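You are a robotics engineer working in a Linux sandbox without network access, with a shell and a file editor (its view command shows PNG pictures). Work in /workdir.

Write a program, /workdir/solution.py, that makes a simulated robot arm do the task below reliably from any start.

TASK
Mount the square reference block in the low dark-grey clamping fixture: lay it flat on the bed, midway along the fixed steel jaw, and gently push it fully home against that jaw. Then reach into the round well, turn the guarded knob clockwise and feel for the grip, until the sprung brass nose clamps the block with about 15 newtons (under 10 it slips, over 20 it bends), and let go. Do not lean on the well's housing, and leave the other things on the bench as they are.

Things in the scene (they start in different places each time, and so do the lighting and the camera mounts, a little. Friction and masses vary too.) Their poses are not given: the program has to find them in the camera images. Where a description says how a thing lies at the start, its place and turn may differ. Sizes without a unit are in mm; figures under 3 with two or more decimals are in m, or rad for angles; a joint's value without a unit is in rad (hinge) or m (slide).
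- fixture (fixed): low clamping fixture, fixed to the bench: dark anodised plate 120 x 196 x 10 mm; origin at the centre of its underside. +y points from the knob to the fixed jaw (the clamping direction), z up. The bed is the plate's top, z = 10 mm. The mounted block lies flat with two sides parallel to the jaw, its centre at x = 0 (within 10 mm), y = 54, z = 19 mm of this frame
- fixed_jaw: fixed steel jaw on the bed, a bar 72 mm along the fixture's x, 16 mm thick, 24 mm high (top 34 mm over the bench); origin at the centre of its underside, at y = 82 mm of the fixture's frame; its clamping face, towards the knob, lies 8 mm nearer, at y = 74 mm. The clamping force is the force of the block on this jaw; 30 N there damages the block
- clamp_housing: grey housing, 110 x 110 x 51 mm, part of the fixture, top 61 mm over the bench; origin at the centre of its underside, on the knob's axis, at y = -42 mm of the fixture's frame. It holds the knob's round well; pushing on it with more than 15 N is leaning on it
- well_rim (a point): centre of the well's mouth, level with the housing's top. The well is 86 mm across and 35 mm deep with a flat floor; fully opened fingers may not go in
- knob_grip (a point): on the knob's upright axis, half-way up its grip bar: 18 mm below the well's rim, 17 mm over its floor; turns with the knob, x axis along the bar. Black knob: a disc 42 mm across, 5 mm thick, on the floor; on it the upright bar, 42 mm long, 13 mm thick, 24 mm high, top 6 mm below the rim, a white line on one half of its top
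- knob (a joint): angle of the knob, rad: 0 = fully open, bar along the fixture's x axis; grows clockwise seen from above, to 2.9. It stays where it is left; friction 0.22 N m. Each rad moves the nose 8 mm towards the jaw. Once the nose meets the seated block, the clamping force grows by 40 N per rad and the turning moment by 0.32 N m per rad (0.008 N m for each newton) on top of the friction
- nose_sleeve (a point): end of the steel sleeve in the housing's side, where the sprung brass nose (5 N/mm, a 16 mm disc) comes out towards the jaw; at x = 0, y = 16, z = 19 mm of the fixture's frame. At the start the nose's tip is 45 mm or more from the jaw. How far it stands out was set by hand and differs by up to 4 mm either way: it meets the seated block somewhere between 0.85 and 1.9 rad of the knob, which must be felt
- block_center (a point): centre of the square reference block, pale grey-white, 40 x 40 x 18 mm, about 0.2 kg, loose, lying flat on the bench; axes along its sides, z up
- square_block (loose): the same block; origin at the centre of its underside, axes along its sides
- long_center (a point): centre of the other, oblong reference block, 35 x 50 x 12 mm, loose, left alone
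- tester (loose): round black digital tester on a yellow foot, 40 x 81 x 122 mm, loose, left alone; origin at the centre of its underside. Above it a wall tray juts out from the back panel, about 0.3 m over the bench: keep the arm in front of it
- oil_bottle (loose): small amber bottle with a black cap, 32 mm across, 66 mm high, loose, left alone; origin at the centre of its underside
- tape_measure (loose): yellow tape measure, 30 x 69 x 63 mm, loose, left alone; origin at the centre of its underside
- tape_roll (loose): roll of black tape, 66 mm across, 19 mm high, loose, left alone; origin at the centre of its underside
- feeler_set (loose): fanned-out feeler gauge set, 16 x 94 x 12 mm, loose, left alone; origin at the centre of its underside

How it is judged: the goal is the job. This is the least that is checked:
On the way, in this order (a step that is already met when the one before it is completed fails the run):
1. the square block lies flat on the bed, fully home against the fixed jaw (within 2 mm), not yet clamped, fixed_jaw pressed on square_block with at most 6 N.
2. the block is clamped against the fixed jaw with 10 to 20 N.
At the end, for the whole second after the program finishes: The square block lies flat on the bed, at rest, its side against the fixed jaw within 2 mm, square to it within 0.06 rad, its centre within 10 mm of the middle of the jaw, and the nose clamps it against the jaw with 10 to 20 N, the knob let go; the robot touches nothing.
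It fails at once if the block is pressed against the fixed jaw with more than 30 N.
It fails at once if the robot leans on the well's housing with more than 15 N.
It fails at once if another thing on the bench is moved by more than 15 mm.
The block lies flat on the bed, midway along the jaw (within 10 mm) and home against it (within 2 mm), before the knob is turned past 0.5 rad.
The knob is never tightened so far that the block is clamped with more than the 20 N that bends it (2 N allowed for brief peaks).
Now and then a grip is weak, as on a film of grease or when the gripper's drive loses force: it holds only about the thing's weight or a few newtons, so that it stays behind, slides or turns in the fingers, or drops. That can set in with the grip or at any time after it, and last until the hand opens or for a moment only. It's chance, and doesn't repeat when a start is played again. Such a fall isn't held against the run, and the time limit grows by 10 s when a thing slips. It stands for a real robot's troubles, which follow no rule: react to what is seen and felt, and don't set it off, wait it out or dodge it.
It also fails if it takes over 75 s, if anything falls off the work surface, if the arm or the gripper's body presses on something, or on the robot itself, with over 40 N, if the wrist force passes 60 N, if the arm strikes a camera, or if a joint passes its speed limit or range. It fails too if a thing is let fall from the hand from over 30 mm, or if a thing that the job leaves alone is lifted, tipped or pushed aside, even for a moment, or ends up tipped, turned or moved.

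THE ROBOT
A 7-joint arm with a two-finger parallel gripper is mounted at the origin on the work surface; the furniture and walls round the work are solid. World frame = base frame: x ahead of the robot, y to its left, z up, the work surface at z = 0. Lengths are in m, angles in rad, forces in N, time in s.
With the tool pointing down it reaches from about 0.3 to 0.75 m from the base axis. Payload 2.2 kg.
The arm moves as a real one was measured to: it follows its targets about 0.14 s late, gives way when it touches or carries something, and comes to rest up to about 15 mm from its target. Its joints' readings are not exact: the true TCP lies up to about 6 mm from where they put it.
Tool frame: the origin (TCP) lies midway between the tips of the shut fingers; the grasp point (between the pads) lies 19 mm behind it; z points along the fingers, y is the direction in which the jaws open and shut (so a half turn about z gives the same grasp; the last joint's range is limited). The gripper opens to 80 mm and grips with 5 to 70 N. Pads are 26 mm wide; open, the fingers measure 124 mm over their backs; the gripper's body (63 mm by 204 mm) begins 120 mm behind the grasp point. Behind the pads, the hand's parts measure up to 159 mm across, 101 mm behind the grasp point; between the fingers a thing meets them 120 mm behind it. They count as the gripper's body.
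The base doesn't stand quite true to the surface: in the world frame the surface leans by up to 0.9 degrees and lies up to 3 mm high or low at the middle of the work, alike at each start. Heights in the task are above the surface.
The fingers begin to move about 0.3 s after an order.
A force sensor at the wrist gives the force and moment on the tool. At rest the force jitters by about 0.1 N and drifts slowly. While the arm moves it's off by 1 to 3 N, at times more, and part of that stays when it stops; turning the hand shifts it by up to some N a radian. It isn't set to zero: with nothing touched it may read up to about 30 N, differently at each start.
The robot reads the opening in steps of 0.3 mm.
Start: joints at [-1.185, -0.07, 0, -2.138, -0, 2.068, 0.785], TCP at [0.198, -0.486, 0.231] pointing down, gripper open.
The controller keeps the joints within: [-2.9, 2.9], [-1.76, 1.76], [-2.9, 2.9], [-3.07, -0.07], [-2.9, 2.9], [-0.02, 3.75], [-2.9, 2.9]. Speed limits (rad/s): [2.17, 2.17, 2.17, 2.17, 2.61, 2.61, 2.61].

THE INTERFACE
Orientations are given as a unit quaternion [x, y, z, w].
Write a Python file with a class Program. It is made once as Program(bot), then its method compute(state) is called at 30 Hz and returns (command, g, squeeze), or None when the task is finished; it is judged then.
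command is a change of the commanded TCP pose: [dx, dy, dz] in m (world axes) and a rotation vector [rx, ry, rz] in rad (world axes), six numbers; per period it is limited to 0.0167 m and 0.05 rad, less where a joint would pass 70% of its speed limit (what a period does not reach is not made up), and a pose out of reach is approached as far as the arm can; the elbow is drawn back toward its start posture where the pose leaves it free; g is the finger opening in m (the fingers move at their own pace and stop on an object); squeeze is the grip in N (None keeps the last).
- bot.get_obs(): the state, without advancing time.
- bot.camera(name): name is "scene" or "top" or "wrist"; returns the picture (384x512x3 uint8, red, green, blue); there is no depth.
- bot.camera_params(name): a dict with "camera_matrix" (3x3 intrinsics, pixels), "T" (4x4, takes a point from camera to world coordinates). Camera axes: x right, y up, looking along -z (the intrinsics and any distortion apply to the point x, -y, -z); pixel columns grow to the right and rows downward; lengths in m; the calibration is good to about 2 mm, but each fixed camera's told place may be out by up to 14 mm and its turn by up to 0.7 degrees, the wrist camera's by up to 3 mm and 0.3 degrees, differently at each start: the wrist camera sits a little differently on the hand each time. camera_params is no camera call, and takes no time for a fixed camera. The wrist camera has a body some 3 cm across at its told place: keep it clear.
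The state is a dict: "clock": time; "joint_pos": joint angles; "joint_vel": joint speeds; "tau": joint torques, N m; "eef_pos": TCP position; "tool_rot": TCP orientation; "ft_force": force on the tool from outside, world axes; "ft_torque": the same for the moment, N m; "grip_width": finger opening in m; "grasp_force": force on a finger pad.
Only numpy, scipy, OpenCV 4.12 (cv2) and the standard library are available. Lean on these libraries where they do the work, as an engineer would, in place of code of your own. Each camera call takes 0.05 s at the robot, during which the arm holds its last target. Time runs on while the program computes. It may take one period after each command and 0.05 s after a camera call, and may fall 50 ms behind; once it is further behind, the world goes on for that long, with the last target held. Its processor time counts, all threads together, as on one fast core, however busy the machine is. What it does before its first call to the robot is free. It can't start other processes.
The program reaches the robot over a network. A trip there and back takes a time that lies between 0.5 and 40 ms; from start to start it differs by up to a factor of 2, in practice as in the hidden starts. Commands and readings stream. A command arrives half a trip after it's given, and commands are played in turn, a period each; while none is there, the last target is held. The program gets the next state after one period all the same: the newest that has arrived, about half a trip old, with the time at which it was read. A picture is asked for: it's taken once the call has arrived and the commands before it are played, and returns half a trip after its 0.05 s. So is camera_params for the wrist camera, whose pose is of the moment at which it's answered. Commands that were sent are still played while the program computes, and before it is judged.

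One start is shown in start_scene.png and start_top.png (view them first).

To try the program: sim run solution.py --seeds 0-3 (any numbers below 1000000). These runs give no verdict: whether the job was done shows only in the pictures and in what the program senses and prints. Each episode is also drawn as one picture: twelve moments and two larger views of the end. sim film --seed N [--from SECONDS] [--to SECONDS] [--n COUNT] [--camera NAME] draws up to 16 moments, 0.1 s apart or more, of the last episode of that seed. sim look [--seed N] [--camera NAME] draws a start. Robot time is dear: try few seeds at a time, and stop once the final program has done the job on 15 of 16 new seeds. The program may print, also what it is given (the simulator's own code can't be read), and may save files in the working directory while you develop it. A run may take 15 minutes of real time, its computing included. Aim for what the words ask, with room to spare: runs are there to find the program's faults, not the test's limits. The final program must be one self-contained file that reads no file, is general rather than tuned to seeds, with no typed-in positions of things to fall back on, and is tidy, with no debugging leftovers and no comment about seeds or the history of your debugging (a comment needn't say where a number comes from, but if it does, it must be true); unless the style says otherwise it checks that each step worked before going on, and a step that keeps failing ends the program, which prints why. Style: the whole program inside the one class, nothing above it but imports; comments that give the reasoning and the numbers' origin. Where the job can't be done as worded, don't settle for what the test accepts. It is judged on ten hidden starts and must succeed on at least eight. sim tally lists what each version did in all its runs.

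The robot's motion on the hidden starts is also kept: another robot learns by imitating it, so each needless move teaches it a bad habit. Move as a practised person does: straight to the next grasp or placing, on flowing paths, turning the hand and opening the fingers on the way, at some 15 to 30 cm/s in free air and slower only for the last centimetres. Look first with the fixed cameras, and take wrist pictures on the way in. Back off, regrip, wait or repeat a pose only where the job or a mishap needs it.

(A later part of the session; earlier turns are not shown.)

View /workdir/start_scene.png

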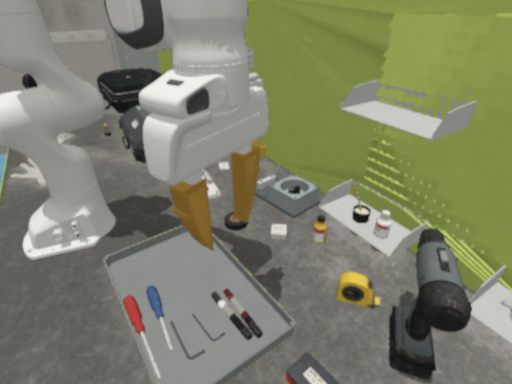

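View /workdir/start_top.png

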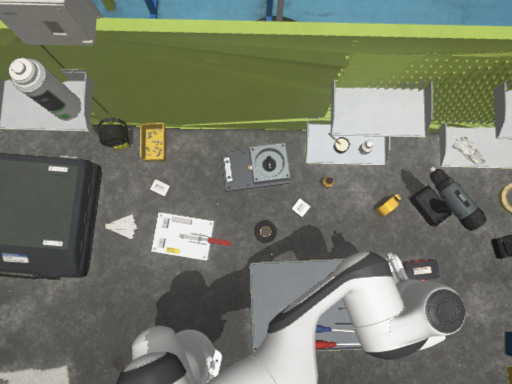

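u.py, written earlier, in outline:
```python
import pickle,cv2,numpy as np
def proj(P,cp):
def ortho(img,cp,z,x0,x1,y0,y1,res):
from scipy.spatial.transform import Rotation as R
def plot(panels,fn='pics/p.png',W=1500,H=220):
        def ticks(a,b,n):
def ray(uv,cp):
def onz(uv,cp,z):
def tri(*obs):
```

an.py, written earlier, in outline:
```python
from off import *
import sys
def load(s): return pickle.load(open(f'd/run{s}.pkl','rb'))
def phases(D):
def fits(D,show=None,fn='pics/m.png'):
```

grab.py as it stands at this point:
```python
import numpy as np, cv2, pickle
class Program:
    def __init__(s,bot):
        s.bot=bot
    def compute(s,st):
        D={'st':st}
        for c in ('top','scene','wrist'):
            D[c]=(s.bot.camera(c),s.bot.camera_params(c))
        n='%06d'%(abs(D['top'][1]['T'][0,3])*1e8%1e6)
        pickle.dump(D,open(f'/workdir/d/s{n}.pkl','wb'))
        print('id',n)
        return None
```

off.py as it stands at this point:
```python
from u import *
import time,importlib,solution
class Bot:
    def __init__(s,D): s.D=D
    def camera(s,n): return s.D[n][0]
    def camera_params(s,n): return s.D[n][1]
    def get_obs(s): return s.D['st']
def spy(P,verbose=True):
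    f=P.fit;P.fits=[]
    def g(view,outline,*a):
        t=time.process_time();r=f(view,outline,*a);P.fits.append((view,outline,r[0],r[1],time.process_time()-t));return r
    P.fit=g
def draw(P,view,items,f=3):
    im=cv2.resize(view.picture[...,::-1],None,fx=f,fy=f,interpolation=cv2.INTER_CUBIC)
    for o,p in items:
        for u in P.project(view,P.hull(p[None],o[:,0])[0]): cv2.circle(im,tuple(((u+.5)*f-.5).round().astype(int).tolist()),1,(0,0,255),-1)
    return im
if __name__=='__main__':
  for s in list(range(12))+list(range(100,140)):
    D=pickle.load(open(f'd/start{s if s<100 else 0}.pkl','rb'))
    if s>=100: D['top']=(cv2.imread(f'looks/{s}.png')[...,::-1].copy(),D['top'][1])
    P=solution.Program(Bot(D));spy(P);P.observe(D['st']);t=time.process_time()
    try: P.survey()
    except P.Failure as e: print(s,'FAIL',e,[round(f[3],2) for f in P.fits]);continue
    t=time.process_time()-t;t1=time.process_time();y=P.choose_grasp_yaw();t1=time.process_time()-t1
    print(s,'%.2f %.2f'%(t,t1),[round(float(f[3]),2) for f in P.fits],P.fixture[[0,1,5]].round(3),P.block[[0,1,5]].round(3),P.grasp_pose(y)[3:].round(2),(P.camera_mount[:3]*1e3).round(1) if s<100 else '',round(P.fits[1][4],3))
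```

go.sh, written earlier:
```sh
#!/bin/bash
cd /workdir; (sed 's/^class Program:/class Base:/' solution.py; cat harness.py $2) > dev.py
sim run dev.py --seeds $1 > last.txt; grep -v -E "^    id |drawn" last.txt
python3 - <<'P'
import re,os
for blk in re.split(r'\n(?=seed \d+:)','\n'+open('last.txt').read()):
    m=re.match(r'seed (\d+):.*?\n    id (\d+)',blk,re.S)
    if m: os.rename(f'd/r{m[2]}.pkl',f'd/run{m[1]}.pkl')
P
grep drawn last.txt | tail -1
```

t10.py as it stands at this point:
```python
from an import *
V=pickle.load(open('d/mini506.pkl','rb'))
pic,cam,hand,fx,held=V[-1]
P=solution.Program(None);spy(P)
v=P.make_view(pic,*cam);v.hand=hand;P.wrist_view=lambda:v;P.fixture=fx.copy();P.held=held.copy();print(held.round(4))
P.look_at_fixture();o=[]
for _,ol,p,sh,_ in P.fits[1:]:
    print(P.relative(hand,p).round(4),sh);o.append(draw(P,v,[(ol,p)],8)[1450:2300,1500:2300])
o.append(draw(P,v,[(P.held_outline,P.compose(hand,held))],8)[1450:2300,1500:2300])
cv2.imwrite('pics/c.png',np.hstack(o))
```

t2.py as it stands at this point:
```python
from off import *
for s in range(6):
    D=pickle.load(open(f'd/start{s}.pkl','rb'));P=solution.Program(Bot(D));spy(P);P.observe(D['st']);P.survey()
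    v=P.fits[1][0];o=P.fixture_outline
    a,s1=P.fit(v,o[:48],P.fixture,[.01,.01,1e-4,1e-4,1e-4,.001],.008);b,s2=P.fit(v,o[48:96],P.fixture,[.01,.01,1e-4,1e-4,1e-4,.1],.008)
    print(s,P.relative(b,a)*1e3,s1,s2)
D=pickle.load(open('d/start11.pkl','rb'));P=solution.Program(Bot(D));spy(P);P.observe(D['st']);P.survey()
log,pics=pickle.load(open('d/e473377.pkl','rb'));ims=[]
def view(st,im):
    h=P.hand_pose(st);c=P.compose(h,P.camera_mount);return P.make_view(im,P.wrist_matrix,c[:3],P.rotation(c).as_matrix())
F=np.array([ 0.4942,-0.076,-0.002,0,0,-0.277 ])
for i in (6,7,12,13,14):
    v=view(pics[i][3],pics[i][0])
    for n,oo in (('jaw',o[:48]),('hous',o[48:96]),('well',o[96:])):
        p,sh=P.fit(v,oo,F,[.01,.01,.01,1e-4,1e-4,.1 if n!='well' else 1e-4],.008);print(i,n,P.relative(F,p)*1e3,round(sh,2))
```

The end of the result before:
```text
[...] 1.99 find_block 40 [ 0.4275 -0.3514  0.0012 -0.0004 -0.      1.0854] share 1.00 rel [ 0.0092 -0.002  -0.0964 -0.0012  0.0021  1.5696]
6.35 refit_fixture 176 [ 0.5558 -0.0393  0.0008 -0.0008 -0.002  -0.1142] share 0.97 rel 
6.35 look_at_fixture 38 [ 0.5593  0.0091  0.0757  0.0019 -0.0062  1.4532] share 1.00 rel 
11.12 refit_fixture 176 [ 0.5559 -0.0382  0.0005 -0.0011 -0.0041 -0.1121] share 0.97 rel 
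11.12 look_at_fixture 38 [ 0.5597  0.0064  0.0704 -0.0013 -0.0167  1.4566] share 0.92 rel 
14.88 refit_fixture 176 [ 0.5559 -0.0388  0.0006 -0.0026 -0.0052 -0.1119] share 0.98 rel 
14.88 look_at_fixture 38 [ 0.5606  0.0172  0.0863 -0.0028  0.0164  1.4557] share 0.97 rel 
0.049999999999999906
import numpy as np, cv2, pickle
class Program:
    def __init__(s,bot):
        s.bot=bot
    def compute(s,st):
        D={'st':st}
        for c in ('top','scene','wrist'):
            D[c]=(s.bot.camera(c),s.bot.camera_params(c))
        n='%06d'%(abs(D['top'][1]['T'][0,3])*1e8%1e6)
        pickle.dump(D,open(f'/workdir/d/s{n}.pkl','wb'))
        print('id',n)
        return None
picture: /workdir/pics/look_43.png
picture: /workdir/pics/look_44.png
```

```bash
cd /workdir && python3 - <<'E'
from u import *
D=pickle.load(open('d/start0.pkl','rb'))
def grid(im,x0,y0,x1,y1,f):
    c=cv2.resize(im[y0:y1,x0:x1,::-1],None,fx=f,fy=f,interpolation=cv2.INTER_CUBIC)
    for x in range((x0+9)//10*10,x1,10): cv2.line(c,(int((x-x0+.5)*f),0),(int((x-x0+.5)*f),8),(0,0,255));cv2.putText(c,str(x),(int((x-x0)*f)-8,20),0,.4,(0,0,255))
    for y in range((y0+9)//10*10,y1,10): cv2.line(c,(0,int((y-y0+.5)*f)),(8,int((y-y0+.5)*f)),(0,0,255));cv2.putText(c,str(y),(10,int((y-y0+.5)*f)+4),0,.4,(0,0,255))
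    return c
cv2.imwrite('pics/a.png',grid(D['top'][0],280,70,480,220,7))
cv2.imwrite('pics/b.png',grid(D['scene'][0],280,70,480,280,6))
cv2.imwrite('pics/c.png',cv2.resize(D['scene'][0][...,::-1],None,fx=2.5,fy=2.5))
print(D['top'][1],D['scene'][1])
E
grep -rn "tray_" *.txt 2>/dev/null | head; sim tally | tail -30
```

View /workdir/pics/a.png

View /workdir/pics/b.png

```text
{'camera_matrix': array([[456.6445,   0.    , 248.7882],
       [  0.    , 456.6445, 194.2873],
       [  0.    ,   0.    ,   1.    ]]), 'T': array([[-0.003 ,  0.9914, -0.1306,  0.2975],
       [-1.    , -0.0031, -0.0004, -0.1503],
       [-0.0008,  0.1306,  0.9914,  1.3732],
       [ 0.    ,  0.    ,  0.    ,  1.    ]])} {'camera_matrix': array([[310.4093,   0.    , 253.7312],
       [  0.    , 310.4093, 180.0328],
       [  0.    ,   0.    ,   1.    ]]), 'T': array([[ 0.863 ,  0.2738, -0.4246,  0.0489],
       [-0.5044,  0.4176, -0.7558, -0.8784],
       [-0.0296,  0.8664,  0.4985,  0.5322],
       [ 0.    ,  0.    ,  0.    ,  1.    ]])}
versions 1-11: 56 runs
version 12, dev.py: 8 runs, on seeds 0,2,4,7,10,13,20,24; peak wrist force 5 N, highest fall 48 mm, largest shift of a thing to be left alone 0 mm
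version 13, dev.py: 4 runs, on seeds 113,128,133,137; peak wrist force 6 N, highest fall 0 mm, largest shift of a thing to be left alone 0 mm
version 14, solution.py: 8 runs, on seeds 500-507; peak wrist force 11 N, highest fall 6 mm, largest shift of a thing to be left alone 0 mm
version 15, dev.py: 2 runs, on seeds 506; peak wrist force 5 N, highest fall 0 mm, largest shift of a thing to be left alone 0 mm
version 16, mini.py: 1 runs, on seeds 506; peak wrist force 5 N, highest fall 0 mm, largest shift of a thing to be left alone 0 mm
version 17, dev.py: 1 runs, on seeds 504; peak wrist force 11 N, highest fall 0 mm, largest shift of a thing to be left alone 0 mm
version 18, dev.py: 3 runs, on seeds 120,122,504; peak wrist force 5 N, highest fall 0 mm, largest shift of a thing to be left alone 0 mm
version 19, dev.py: 2 runs, on seeds 6,107; peak wrist force 5 N, highest fall 0 mm, largest shift of a thing to be left alone 0 mm
version 20, solution.py: 1 runs, on seeds 506; peak wrist force 5 N, highest fall 0 mm, largest shift of a thing to be left alone 0 mm
version 21, dev.py: 1 runs, on seeds 506; peak wrist force 5 N, highest fall 0 mm, largest shift of a thing to be left alone 0 mm
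version 22, dev.py: 1 runs, on seeds 506; peak wrist force 7 N, highest fall 0 mm, largest shift of a thing to be left alone 0 mm
version 23, solution.py as it stands: 8 runs, on seeds 510-517; peak wrist force 39 N, highest fall 0 mm, largest shift of a thing to be left alone 0 mm
```

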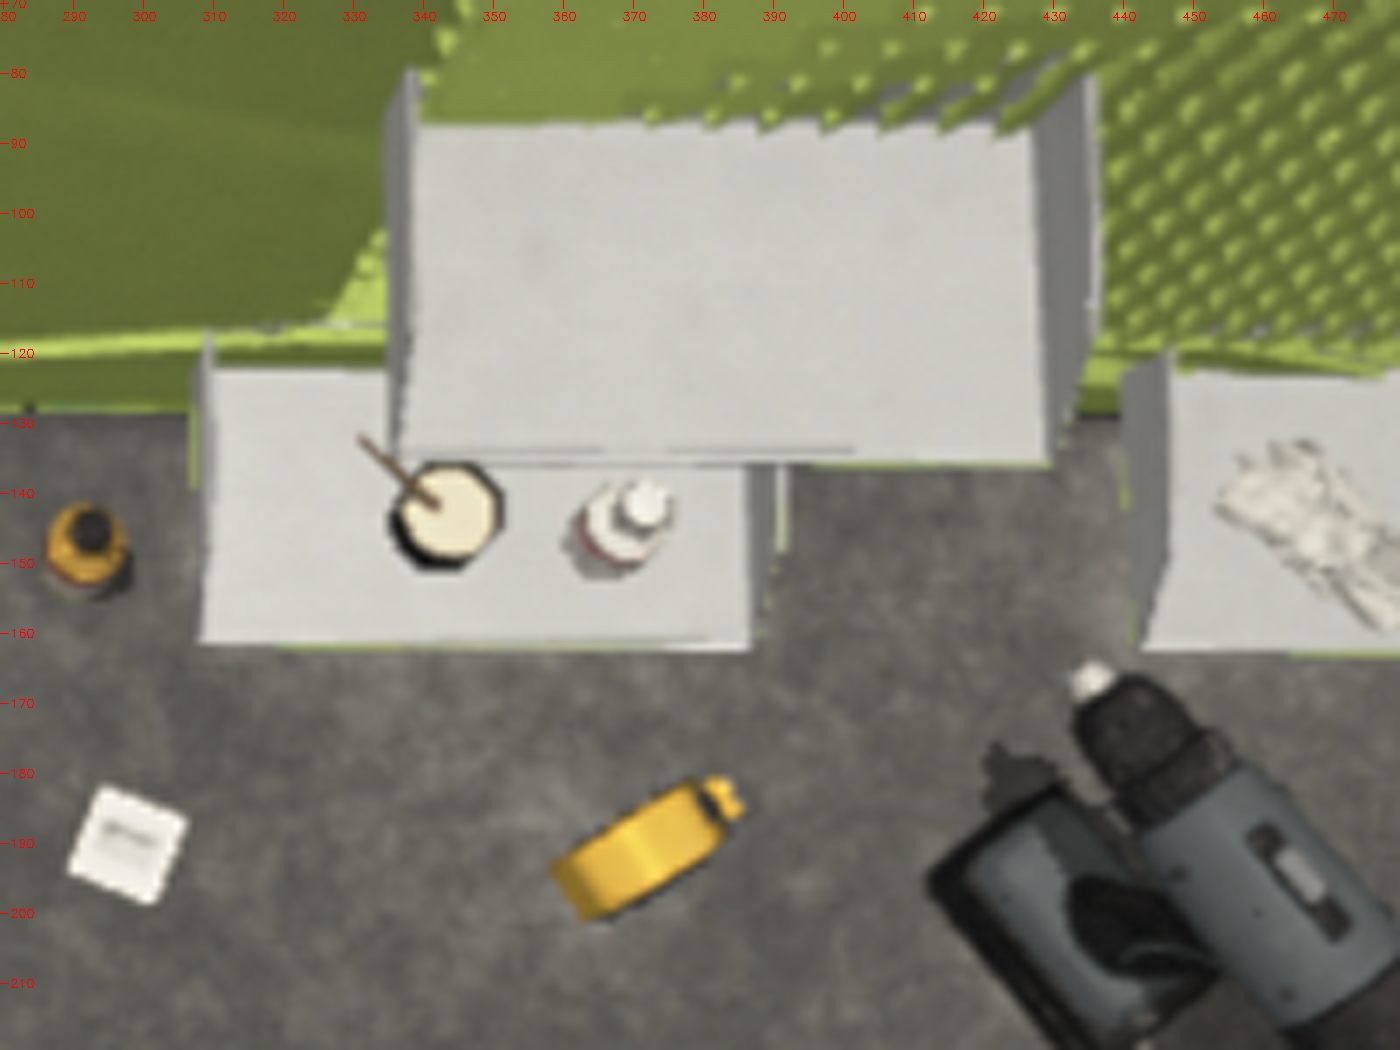

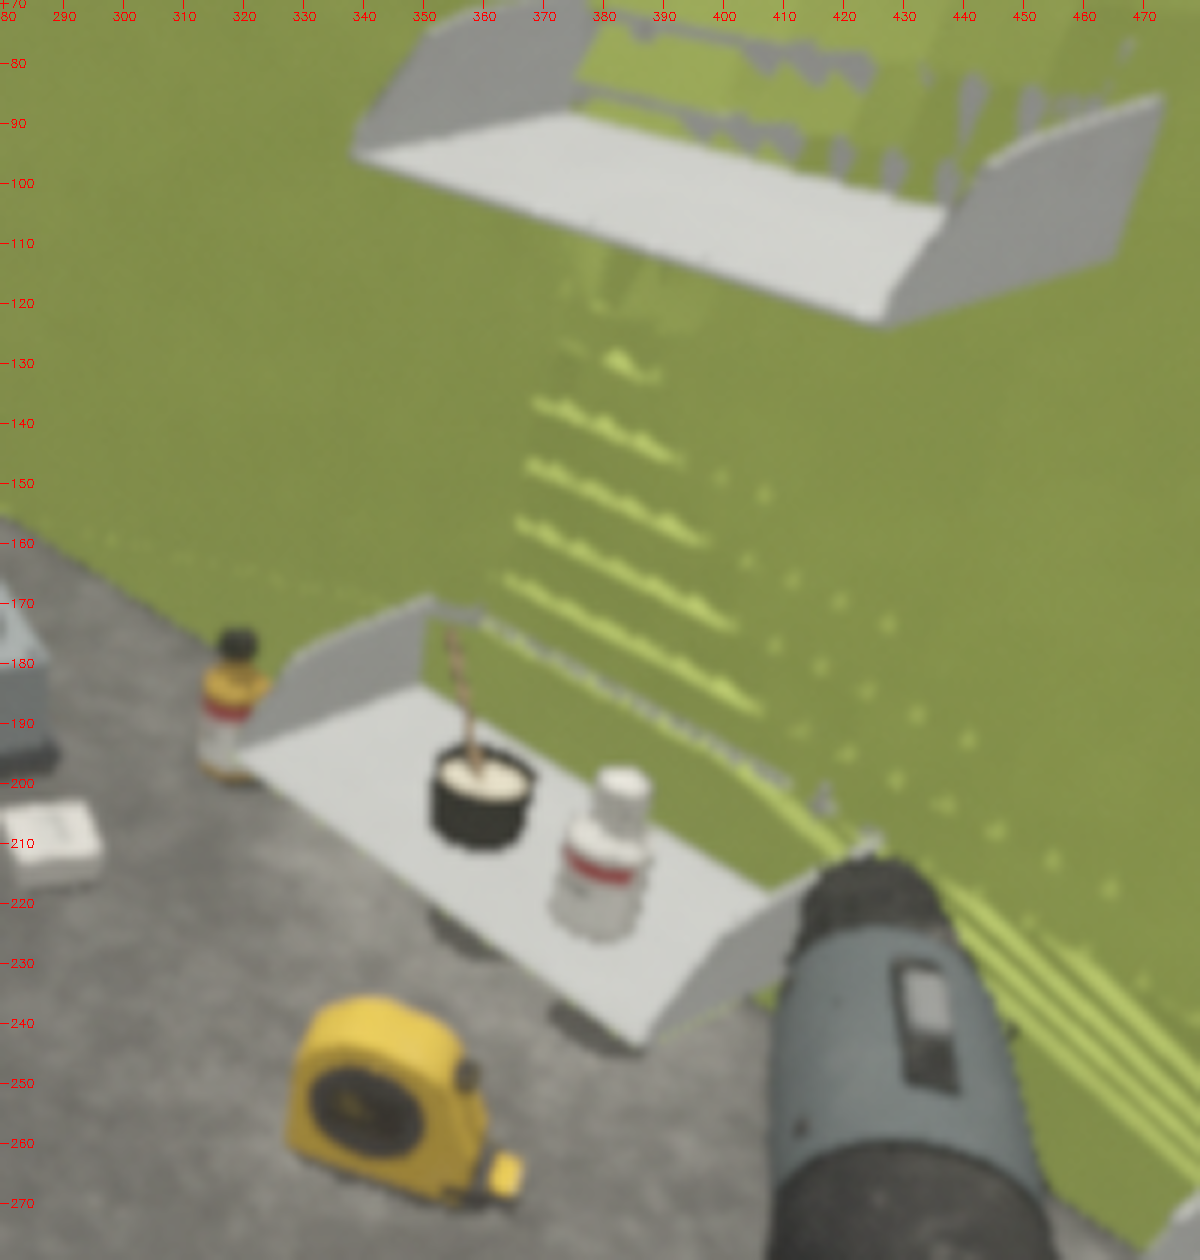

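```bash
cd /workdir && cat > tri.py <<'E'
from u import *
Ds=[pickle.load(open(f'd/start{s}.pkl','rb')) for s in range(12)]
def g(im): 
    x=np.log(im.astype(np.float32)+15);return x-cv2.GaussianBlur(x,(0,0),8)
def ray(c,p):
    K,T=c['camera_matrix'],c['T'];d=np.linalg.solve(K,[*p,1])*[1,-1,-1];d=T[:3,:3]@d;return T[:3,3],d/np.linalg.norm(d)
def track(cam,p,D,r=9):
    a=cv2.getRectSubPix(Ds[0][cam][0],(2*r+1,)*2,p);b=cv2.getRectSubPix(D[cam][0],(2*r+41,)*2,p)
    a,b=[cv2.resize(x,None,fx=4,fy=4,interpolation=cv2.INTER_CUBIC) for x in (a,b)]
    m=cv2.matchTemplate(b,a,cv2.TM_CCOEFF_NORMED);_,v,_,l=cv2.minMaxLoc(m);return np.array(p)+np.array(l)/4-20,v
def tri(name,pt,ps):
    R=[]
    for D in Ds:
        A=np.zeros((3,3));b=np.zeros(3);q=1
        for cam,p in (('top',pt),('scene',ps)):
            p,v=track(cam,p,D);q=min(q,v);o,d=ray(D[cam][1],p);M=np.eye(3)-np.outer(d,d);A+=M;b+=M@o
        if q>.75:R.append(np.linalg.solve(A,b))
    R=np.array(R);print(name,len(R),np.median(R,0).round(4),R.mean(0).round(4),R.std(0).round(4))
if __name__=='__main__':
    tri('upper FL',(335.,136.),(338.,95.));tri('upper FR',(429.5,136.),(426.,124.))
    tri('lower FL',(308.,161.5),(319.,196.));tri('lower FR',(386.5,162.5),(386.,244.))
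    tri('lower side top back',(309.,117.5),(351.,169.));tri('bottle top',(372.,141.),(383.,200.));tri('brush top',(331.,132.),(354.,175.))
E
python3 tri.py; python3 - <<'E'
from u import *
D=pickle.load(open('d/start0.pkl','rb'))
def grid(im,x0,y0,x1,y1,f):
    c=cv2.resize(im[y0:y1,x0:x1,::-1],None,fx=f,fy=f,interpolation=cv2.INTER_CUBIC)
    for x in range((x0+9)//10*10,x1,10): cv2.line(c,(int((x-x0+.5)*f),0),(int((x-x0+.5)*f),8),(0,0,255));cv2.putText(c,str(x),(int((x-x0)*f)-8,20),0,.4,(0,0,255))
    for y in range((y0+9)//10*10,y1,10): cv2.line(c,(0,int((y-y0+.5)*f)),(8,int((y-y0+.5)*f)),(0,0,255));cv2.putText(c,str(y),(10,int((y-y0+.5)*f)+4),0,.4,(0,0,255))
    return c
cv2.imwrite('pics/a.png',np.hstack([grid(D['top'][0],0,50,140,300,5),grid(D['scene'][0],100,0,300,250,5)]))
E
```

View /workdir/pics/a.png

```text
upper FL 12 [ 0.5625 -0.3519  0.3345] [ 0.5626 -0.352   0.3354] [0.0058 0.0047 0.0058]
upper FR 12 [ 0.5637 -0.5683  0.3328] [ 0.5648 -0.569   0.3327] [0.0064 0.0043 0.0057]
lower FL 12 [ 0.5638 -0.3246  0.0467] [ 0.5633 -0.3239  0.0467] [0.0062 0.0059 0.0069]
lower FR 12 [ 0.5614 -0.5527  0.0474] [ 0.5614 -0.5533  0.0481] [0.0062 0.0053 0.0078]
lower side top back 12 [ 0.6797 -0.3214  0.0999] [ 0.6795 -0.3211  0.0988] [0.0066 0.0052 0.0068]
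bottle top 12 [ 0.6068 -0.4939  0.1161] [ 0.6066 -0.4938  0.1164] [0.0064 0.005  0.0071]
brush top 6 [ 0.6321 -0.3782  0.1182] [ 0.6291 -0.3777  0.1186] [0.0074 0.0057 0.006 ]
```

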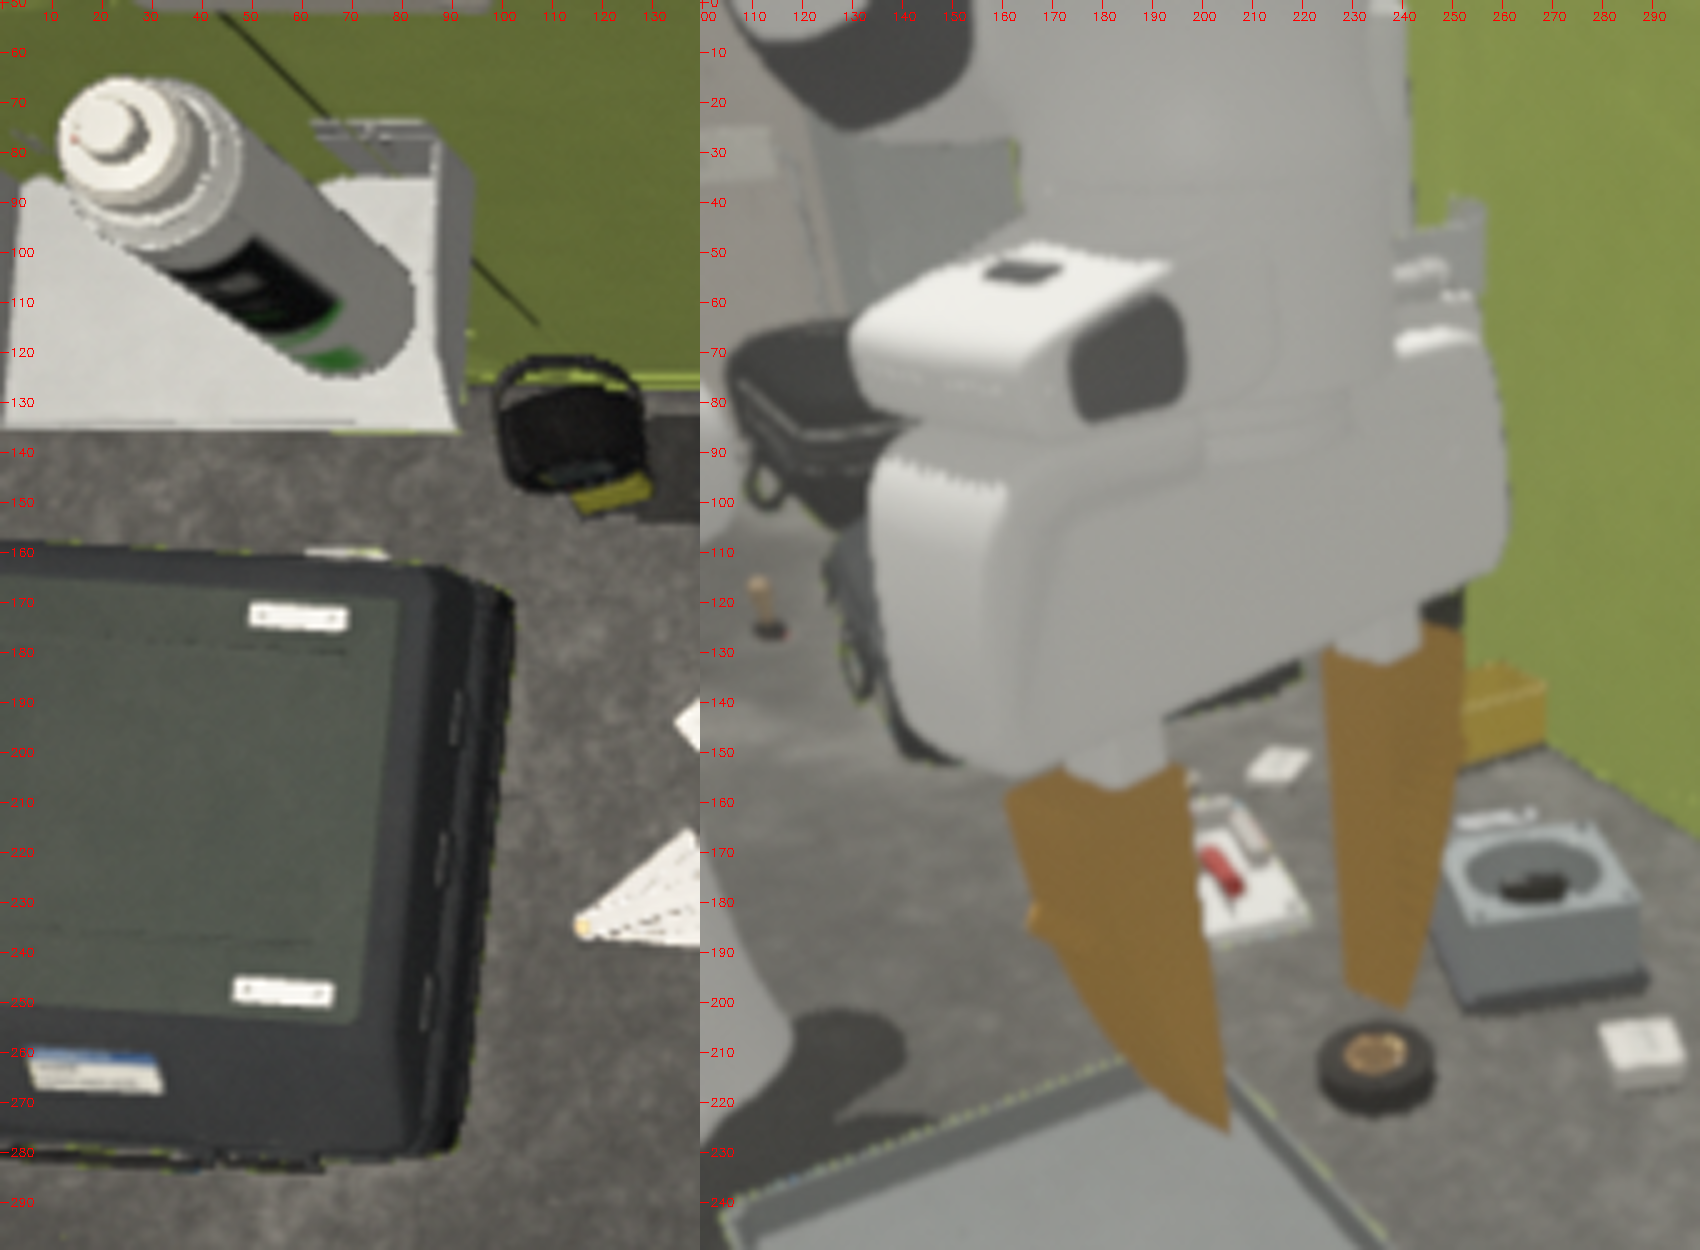

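```bash
cd /workdir && cp pics/look_43.png looks/511.png; cp pics/look_44.png looks/513.png; cat > inj3.py <<'E'
_H=Program
class Program(_H):
    def servo(s):
        if len(s.L)>3 and np.linalg.norm(s.state['ft_force']-s.L[-3]['st']['ft_force'])>7: raise RuntimeError('touch')
        return super().servo()
E
cat > t13.py <<'E'
from an import *
D=load(sys.argv[1]);phases(D);fits(D)
for l in D['L'][-int(sys.argv[2]):]:
    h=P.hull(l['pose'][None],P.hand_points())[0];d=P.box_distance(h,P.FURNITURE);i,j=np.unravel_index(d.argmin(),d.shape)
    print('%.2f'%l['st']['clock'],l['pose'].round(3),(l['st']['ft_force']-D['L'][0]['st']['ft_force']).round(1),(l['st']['ft_torque']-D['L'][0]['st']['ft_torque']).round(2),'%.3f'%d.min(),P.hand_points()[i].round(3),j,h[i].round(3),'%.3f'%l['st']['grip_width'])
print(D['L'][-1]['st']['joint_pos'].round(3))
E
./go.sh 511 inj3.py 2>&1 | grep -v "^  *File\|^      "; python3 t13.py 511 14; ./go.sh 513 inj3.py 2>&1 | grep -v "^  *File\|^      "; python3 t13.py 513 14
```

View /workdir/pics/m.png

```text
seed 511: stopped at 2.57 s: the arm or the gripper's body pressed on something with over 40 N (gripper body/arm wrist3 on tray_2_c2) (2.57 s, 0.06 s of it while the program computed)
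  peaks (forces smoothed over 0.04 s; joint_speed as a share of its limit): {'wrist_N': 38.23, 'joint_speed': 0.41}
1 run
seed 511 drawn, picture: /workdir/pics/film_97_511.png
seed 513: ran (7.72 s, 0.09 s of it while the program computed)
  peaks (forces smoothed over 0.04 s; joint_speed as a share of its limit): {'wrist_N': 7.9, 'joint_speed': 0.5}
  printed:
    Traceback (most recent call last):
    RuntimeError: touch
    Slip: the block is not where it was expected.
1 run
seed 513 drawn, picture: /workdir/pics/film_98_513.png
0.00  [ 0.1976 -0.4864  0.2313 -0.     -0.0003 -1.185 ]
0.22 pick/wait [ 0.1976 -0.4864  0.2313 -0.     -0.0003 -1.185 ]
2.38 find_dropped_block/wait [ 0.5636 -0.3005  0.0906  0.0146 -0.0064 -0.8854]
3.40 find_dropped_block [ 0.5629 -0.3003  0.1057  0.0099 -0.0115 -0.8877]
3.61 pick/wait [ 0.5624 -0.3011  0.1055  0.0093 -0.0115 -0.8874]
5.29 pick/grip/wait [ 0.5566 -0.3135  0.0091  0.0026  0.0006 -0.8888]
5.92 place/wait [ 0.5565 -0.3144  0.0058 -0.0011 -0.0002 -0.8882]
0.00 calibrate_wrist_camera 64 [ 0.1972 -0.4871  0.2331  0.0008  0.0001 -1.1832] share 1.00 rel 
0.00 find_fixture 128 [ 0.5336 -0.0469  0.0008  0.0007 -0.0002 -0.0704] share 0.82 rel 
0.00 find_block 40 [ 0.5682 -0.3    -0.      0.     -0.      0.6848] share 1.00 rel 
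2.47 find_block 40 [ 0.5572 -0.3129  0.0006 -0.     -0.0001  0.4245] share 0.30 rel [ 0.0065 -0.0135 -0.0933  0.003   0.0198  1.31  ]
3.48 find_block 40 [ 0.6145 -0.4358  0.0319 -0.02   -0.1237  1.4622] share 0.64 rel [ 0.1368 -0.0462 -0.075  -0.0046 -0.125   2.3484]
3.48 find_block 40 [ 0.5584 -0.3148  0.012  -0.0325  0.003   0.5325] share 0.45 rel [ 0.0073 -0.0136 -0.0937 -0.0224  0.0145  1.4206]
3.48 find_block 40 [ 0.5622 -0.3158  0.0067 -0.0385 -0.0726  1.2666] share 0.20 rel [ 0.0104 -0.0113 -0.0991 -0.0231 -0.0708  2.1536]
3.48 find_block 40 [ 0.7    -0.3999  0.0607 -0.0056 -0.0889  0.7776] share 0.21 rel [ 0.1633  0.043  -0.0474  0.0071 -0.0802  1.6646]
3.48 find_block 40 [ 0.5565 -0.3137  0.0012 -0.0165 -0.0041  0.686 ] share 0.85 rel [ 0.0051 -0.0145 -0.1045 -0.0046  0.0057  1.5741]
4.29 find_block 40 [ 0.5575 -0.3142  0.0012 -0.0148 -0.0018  0.6807] share 0.88 rel [ 0.0271  0.026  -0.1017 -0.0052  0.015   1.5629]
5.96 [ 0.557 -0.314  0.006 -0.001 -0.    -0.888] [ 0.3  0.2 -0.6] [ 0.09 -0.02 -0.05] -0.008 [0.05 0.   0.39] 2 [ 0.588 -0.353  0.396] 0.038
5.99 [ 0.557 -0.314  0.006 -0.001 -0.    -0.888] [ 0.2  0.1 -0.4] [ 0.12 -0.06 -0.07] -0.008 [0.05 0.   0.39] 2 [ 0.588 -0.353  0.396] 0.038
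6.03 [ 0.557 -0.314  0.006 -0.001 -0.    -0.888] [ 0.2  0.1 -0.1] [ 0.13 -0.04 -0.05] -0.008 [0.05 0.   0.39] 2 [ 0.588 -0.353  0.396] 0.038
6.06 [ 0.557 -0.314  0.006 -0.001 -0.    -0.888] [ 0.1  0.3 -0.4] [ 0.12 -0.03 -0.05] -0.008 [0.05 0.   0.39] 2 [ 0.588 -0.353  0.396] 0.038
6.09 [ 0.557 -0.314  0.006 -0.001 -0.    -0.888] [ 0.4 -0.  -1.3] [ 0.08 -0.08 -0.06] -0.008 [0.05 0.   0.39] 2 [ 0.588 -0.353  0.396] 0.038
6.12 [ 0.557 -0.315  0.006 -0.001 -0.001 -0.888] [ 0.3 -0.2 -2.7] [ 0.05 -0.01 -0.06] -0.008 [0.05 0.   0.39] 2 [ 0.588 -0.353  0.396] 0.038
6.16 [ 0.556 -0.315  0.006 -0.002 -0.001 -0.888] [ 0.5 -0.6 -2.9] [-0.02 -0.04 -0.06] -0.008 [0.05 0.   0.39] 2 [ 0.588 -0.353  0.396] 0.038
6.19 [ 0.556 -0.315  0.007 -0.002  0.    -0.889] [ 0.5  0.1 -3.6] [ 0.02 -0.06 -0.05] -0.008 [0.05 0.   0.39] 2 [ 0.588 -0.353  0.397] 0.038
6.22 [ 0.555 -0.315  0.009 -0.003  0.001 -0.889] [ 0.5  0.1 -3.7] [ 0.03 -0.05 -0.02] -0.008 [0.05 0.   0.39] 2 [ 0.588 -0.353  0.399] 0.038
6.26 [ 0.554 -0.315  0.012 -0.004  0.002 -0.889] [ 0.1 -0.7 -4.2] [ 0.07 -0.05 -0.04] -0.008 [0.05 0.   0.39] 2 [ 0.588 -0.353  0.402] 0.038
6.29 [ 0.553 -0.315  0.016 -0.004  0.002 -0.891] [ 0.7  0.1 -4.3] [ 0.07 -0.03 -0.06] -0.008 [0.05 0.   0.39] 2 [ 0.587 -0.353  0.406] 0.038
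6.33 [ 0.552 -0.315  0.021 -0.005  0.002 -0.893] [ 0.8  0.6 -3.7] [ 0.07 -0.06 -0.05] -0.008 [0.05 0.   0.39] 2 [ 0.585 -0.353  0.411] 0.038
6.36 [ 0.55  -0.315  0.028 -0.004  0.002 -0.893] [ 1.2  0.5 -3.4] [ 0.05 -0.05 -0.05] -0.009 [0.05 0.   0.39] 2 [ 0.584 -0.354  0.418] 0.038
6.39 [ 0.549 -0.316  0.035 -0.004  0.001 -0.893] [  3.9  -0.9 -13.2] [ 0.16 -0.81 -0.02] -0.009 [0.05 0.   0.39] 2 [ 0.581 -0.354  0.425] 0.038
[-0.564  0.496  0.046 -1.893 -0.037  2.386  1.181]
Traceback (most recent call last):
  File "/workdir/t13.py", line 2, in <module>
    D=load(sys.argv[1]);phases(D);fits(D)
  File "/workdir/an.py", line 3, in load
    def load(s): return pickle.load(open(f'd/run{s}.pkl','rb'))
                                    ~~~~^^^^^^^^^^^^^^^^^^^^^^
FileNotFoundError: [Errno 2] No such file or directory: 'd/run511.pkl'
```

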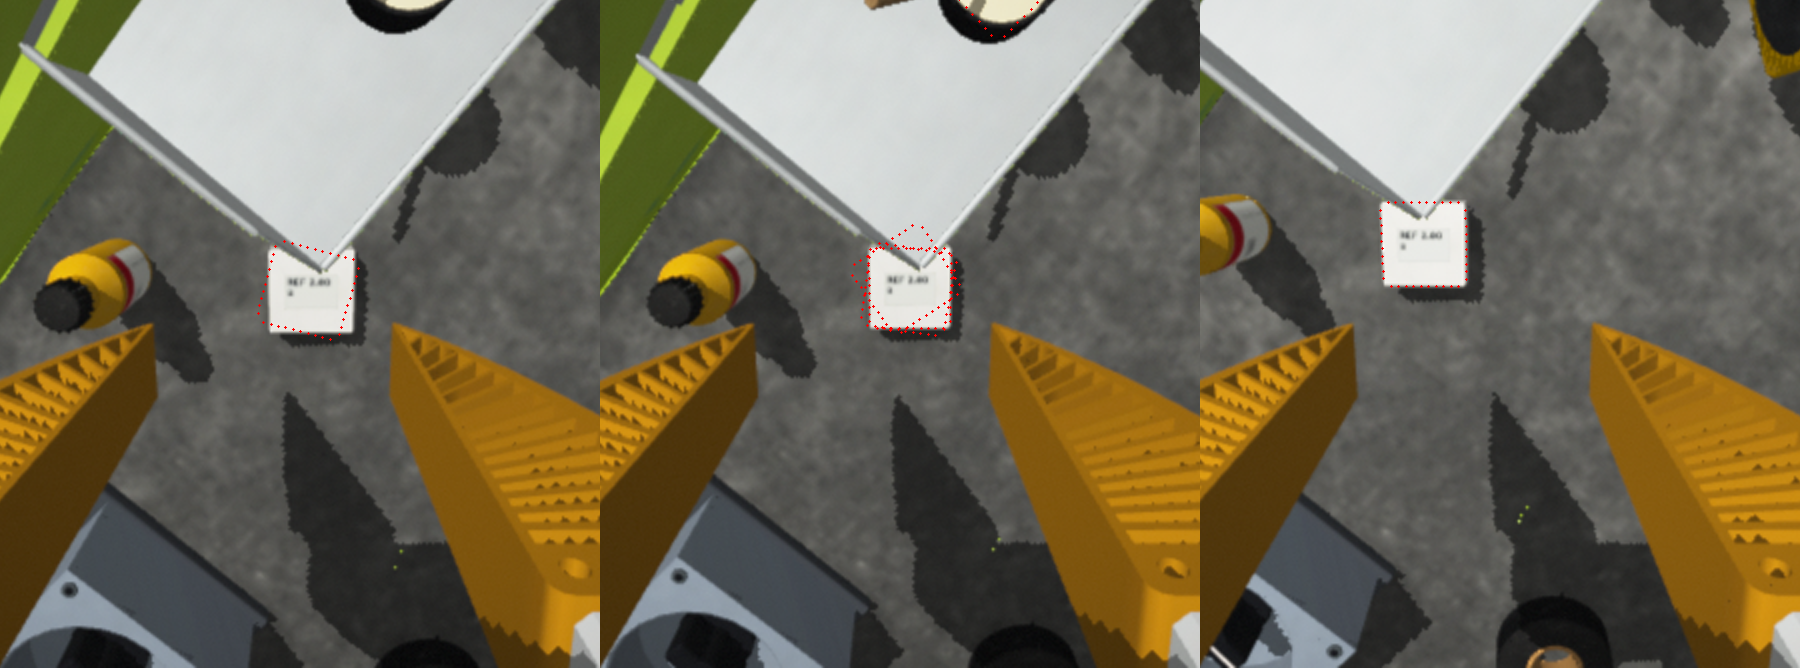

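```bash
cd /workdir && for s in 511 513; do id=$(sim run grab.py --seeds $s | grep -oP 'id \K\d+'); mv d/s$id.pkl d/start$s.pkl; done; cp solution.py sol_v2.py
for s in $(seq 140 239); do f=$(sim look --seed $s --camera top | awk '{print $2}'); mv $f looks/$s.png; done; ls looks | wc -l
cat > dist.py <<'E'
from off import *
from tri import *
# register every look to start0's furniture, with start0's camera corrected to the mean of the told ones
D0=Ds[0];P=solution.Program(None)
def back(c,p,z):
    o,d=ray(c,p);return o+d*(z-o[2])/d[2]
for name,p,z in (('left tray FR',(92.,135.5),.335),('case back',(102.,170.),.03),('case front',(90.,279.),.03),('case top back',(86.,164.),.11),('case top front',(80.,280.),.11),('drill',(412.,195.),.04)):
    print(name,np.mean([back(D['top'][1],track('top',p,D)[0],z) for D in Ds],0).round(4))
ref=[((335.,136.),[0.5626,-0.352,0.335]),((308.,161.5),[0.5633,-0.3239,0.0467]),((386.5,162.5),[0.5614,-0.5533,0.048])]
out=[]
for s in range(100,240):
    D=dict(D0);D['top']=(cv2.imread(f'looks/{s}.png')[...,::-1].copy(),D0['top'][1])
    P=solution.Program(Bot(D));P.observe(D['st'])
    try:P.survey()
    except P.Failure as e: print(s,e);continue
    p,v=track('top',ref[2][0],D);e=np.array(ref[2][1])-back(D0['top'][1],p,.048)
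    P.block[:2]+=e[:2];P.fixture[:2]+=e[:2];out.append((s,P.fixture,P.block,P.clutter+e[:2]))
pickle.dump(out,open('d/dist.pkl','wb'))
im=np.full((500,1100,3),255,np.uint8);px=lambda p:(int((.4-p[1])*1000),int((.75-p[0])*1000))
for b in P.FURNITURE: cv2.rectangle(im,px(np.clip(b[0],-1,1)),px(np.clip(b[1],-1,1)),(0,160,0))
for s,f,b,_ in out:
    cv2.polylines(im,[np.array([px(q) for q in P.hull(b[None],np.array([[1,1,0],[1,-1,0],[-1,-1,0],[-1,1,0]])*.02)[0]])],True,(255,0,0));cv2.circle(im,px(f),2,(0,0,255),-1)
cv2.imwrite('pics/c.png',cv2.resize(im,None,fx=1.6,fy=1.6))
print([(s,b[:2].round(3).tolist()) for s,f,b,_ in out if b[0]>.53 and b[1]<-.2])
E
python3 dist.py
```

View /workdir/pics/c.png

```text
142
left tray FR [0.5616 0.2154 0.335 ]
case back [0.5374 0.2885 0.03  ]
case front [0.2177 0.3084 0.03  ]
case top back [0.543  0.3068 0.11  ]
case top front [0.219  0.3078 0.11  ]
drill [ 0.4652 -0.6276  0.04  ]
[(136, [0.552, -0.228]), (139, [0.53, -0.385]), (155, [0.552, -0.31]), (178, [0.53, -0.32]), (180, [0.534, -0.484]), (197, [0.531, -0.331]), (210, [0.542, -0.238])]
```

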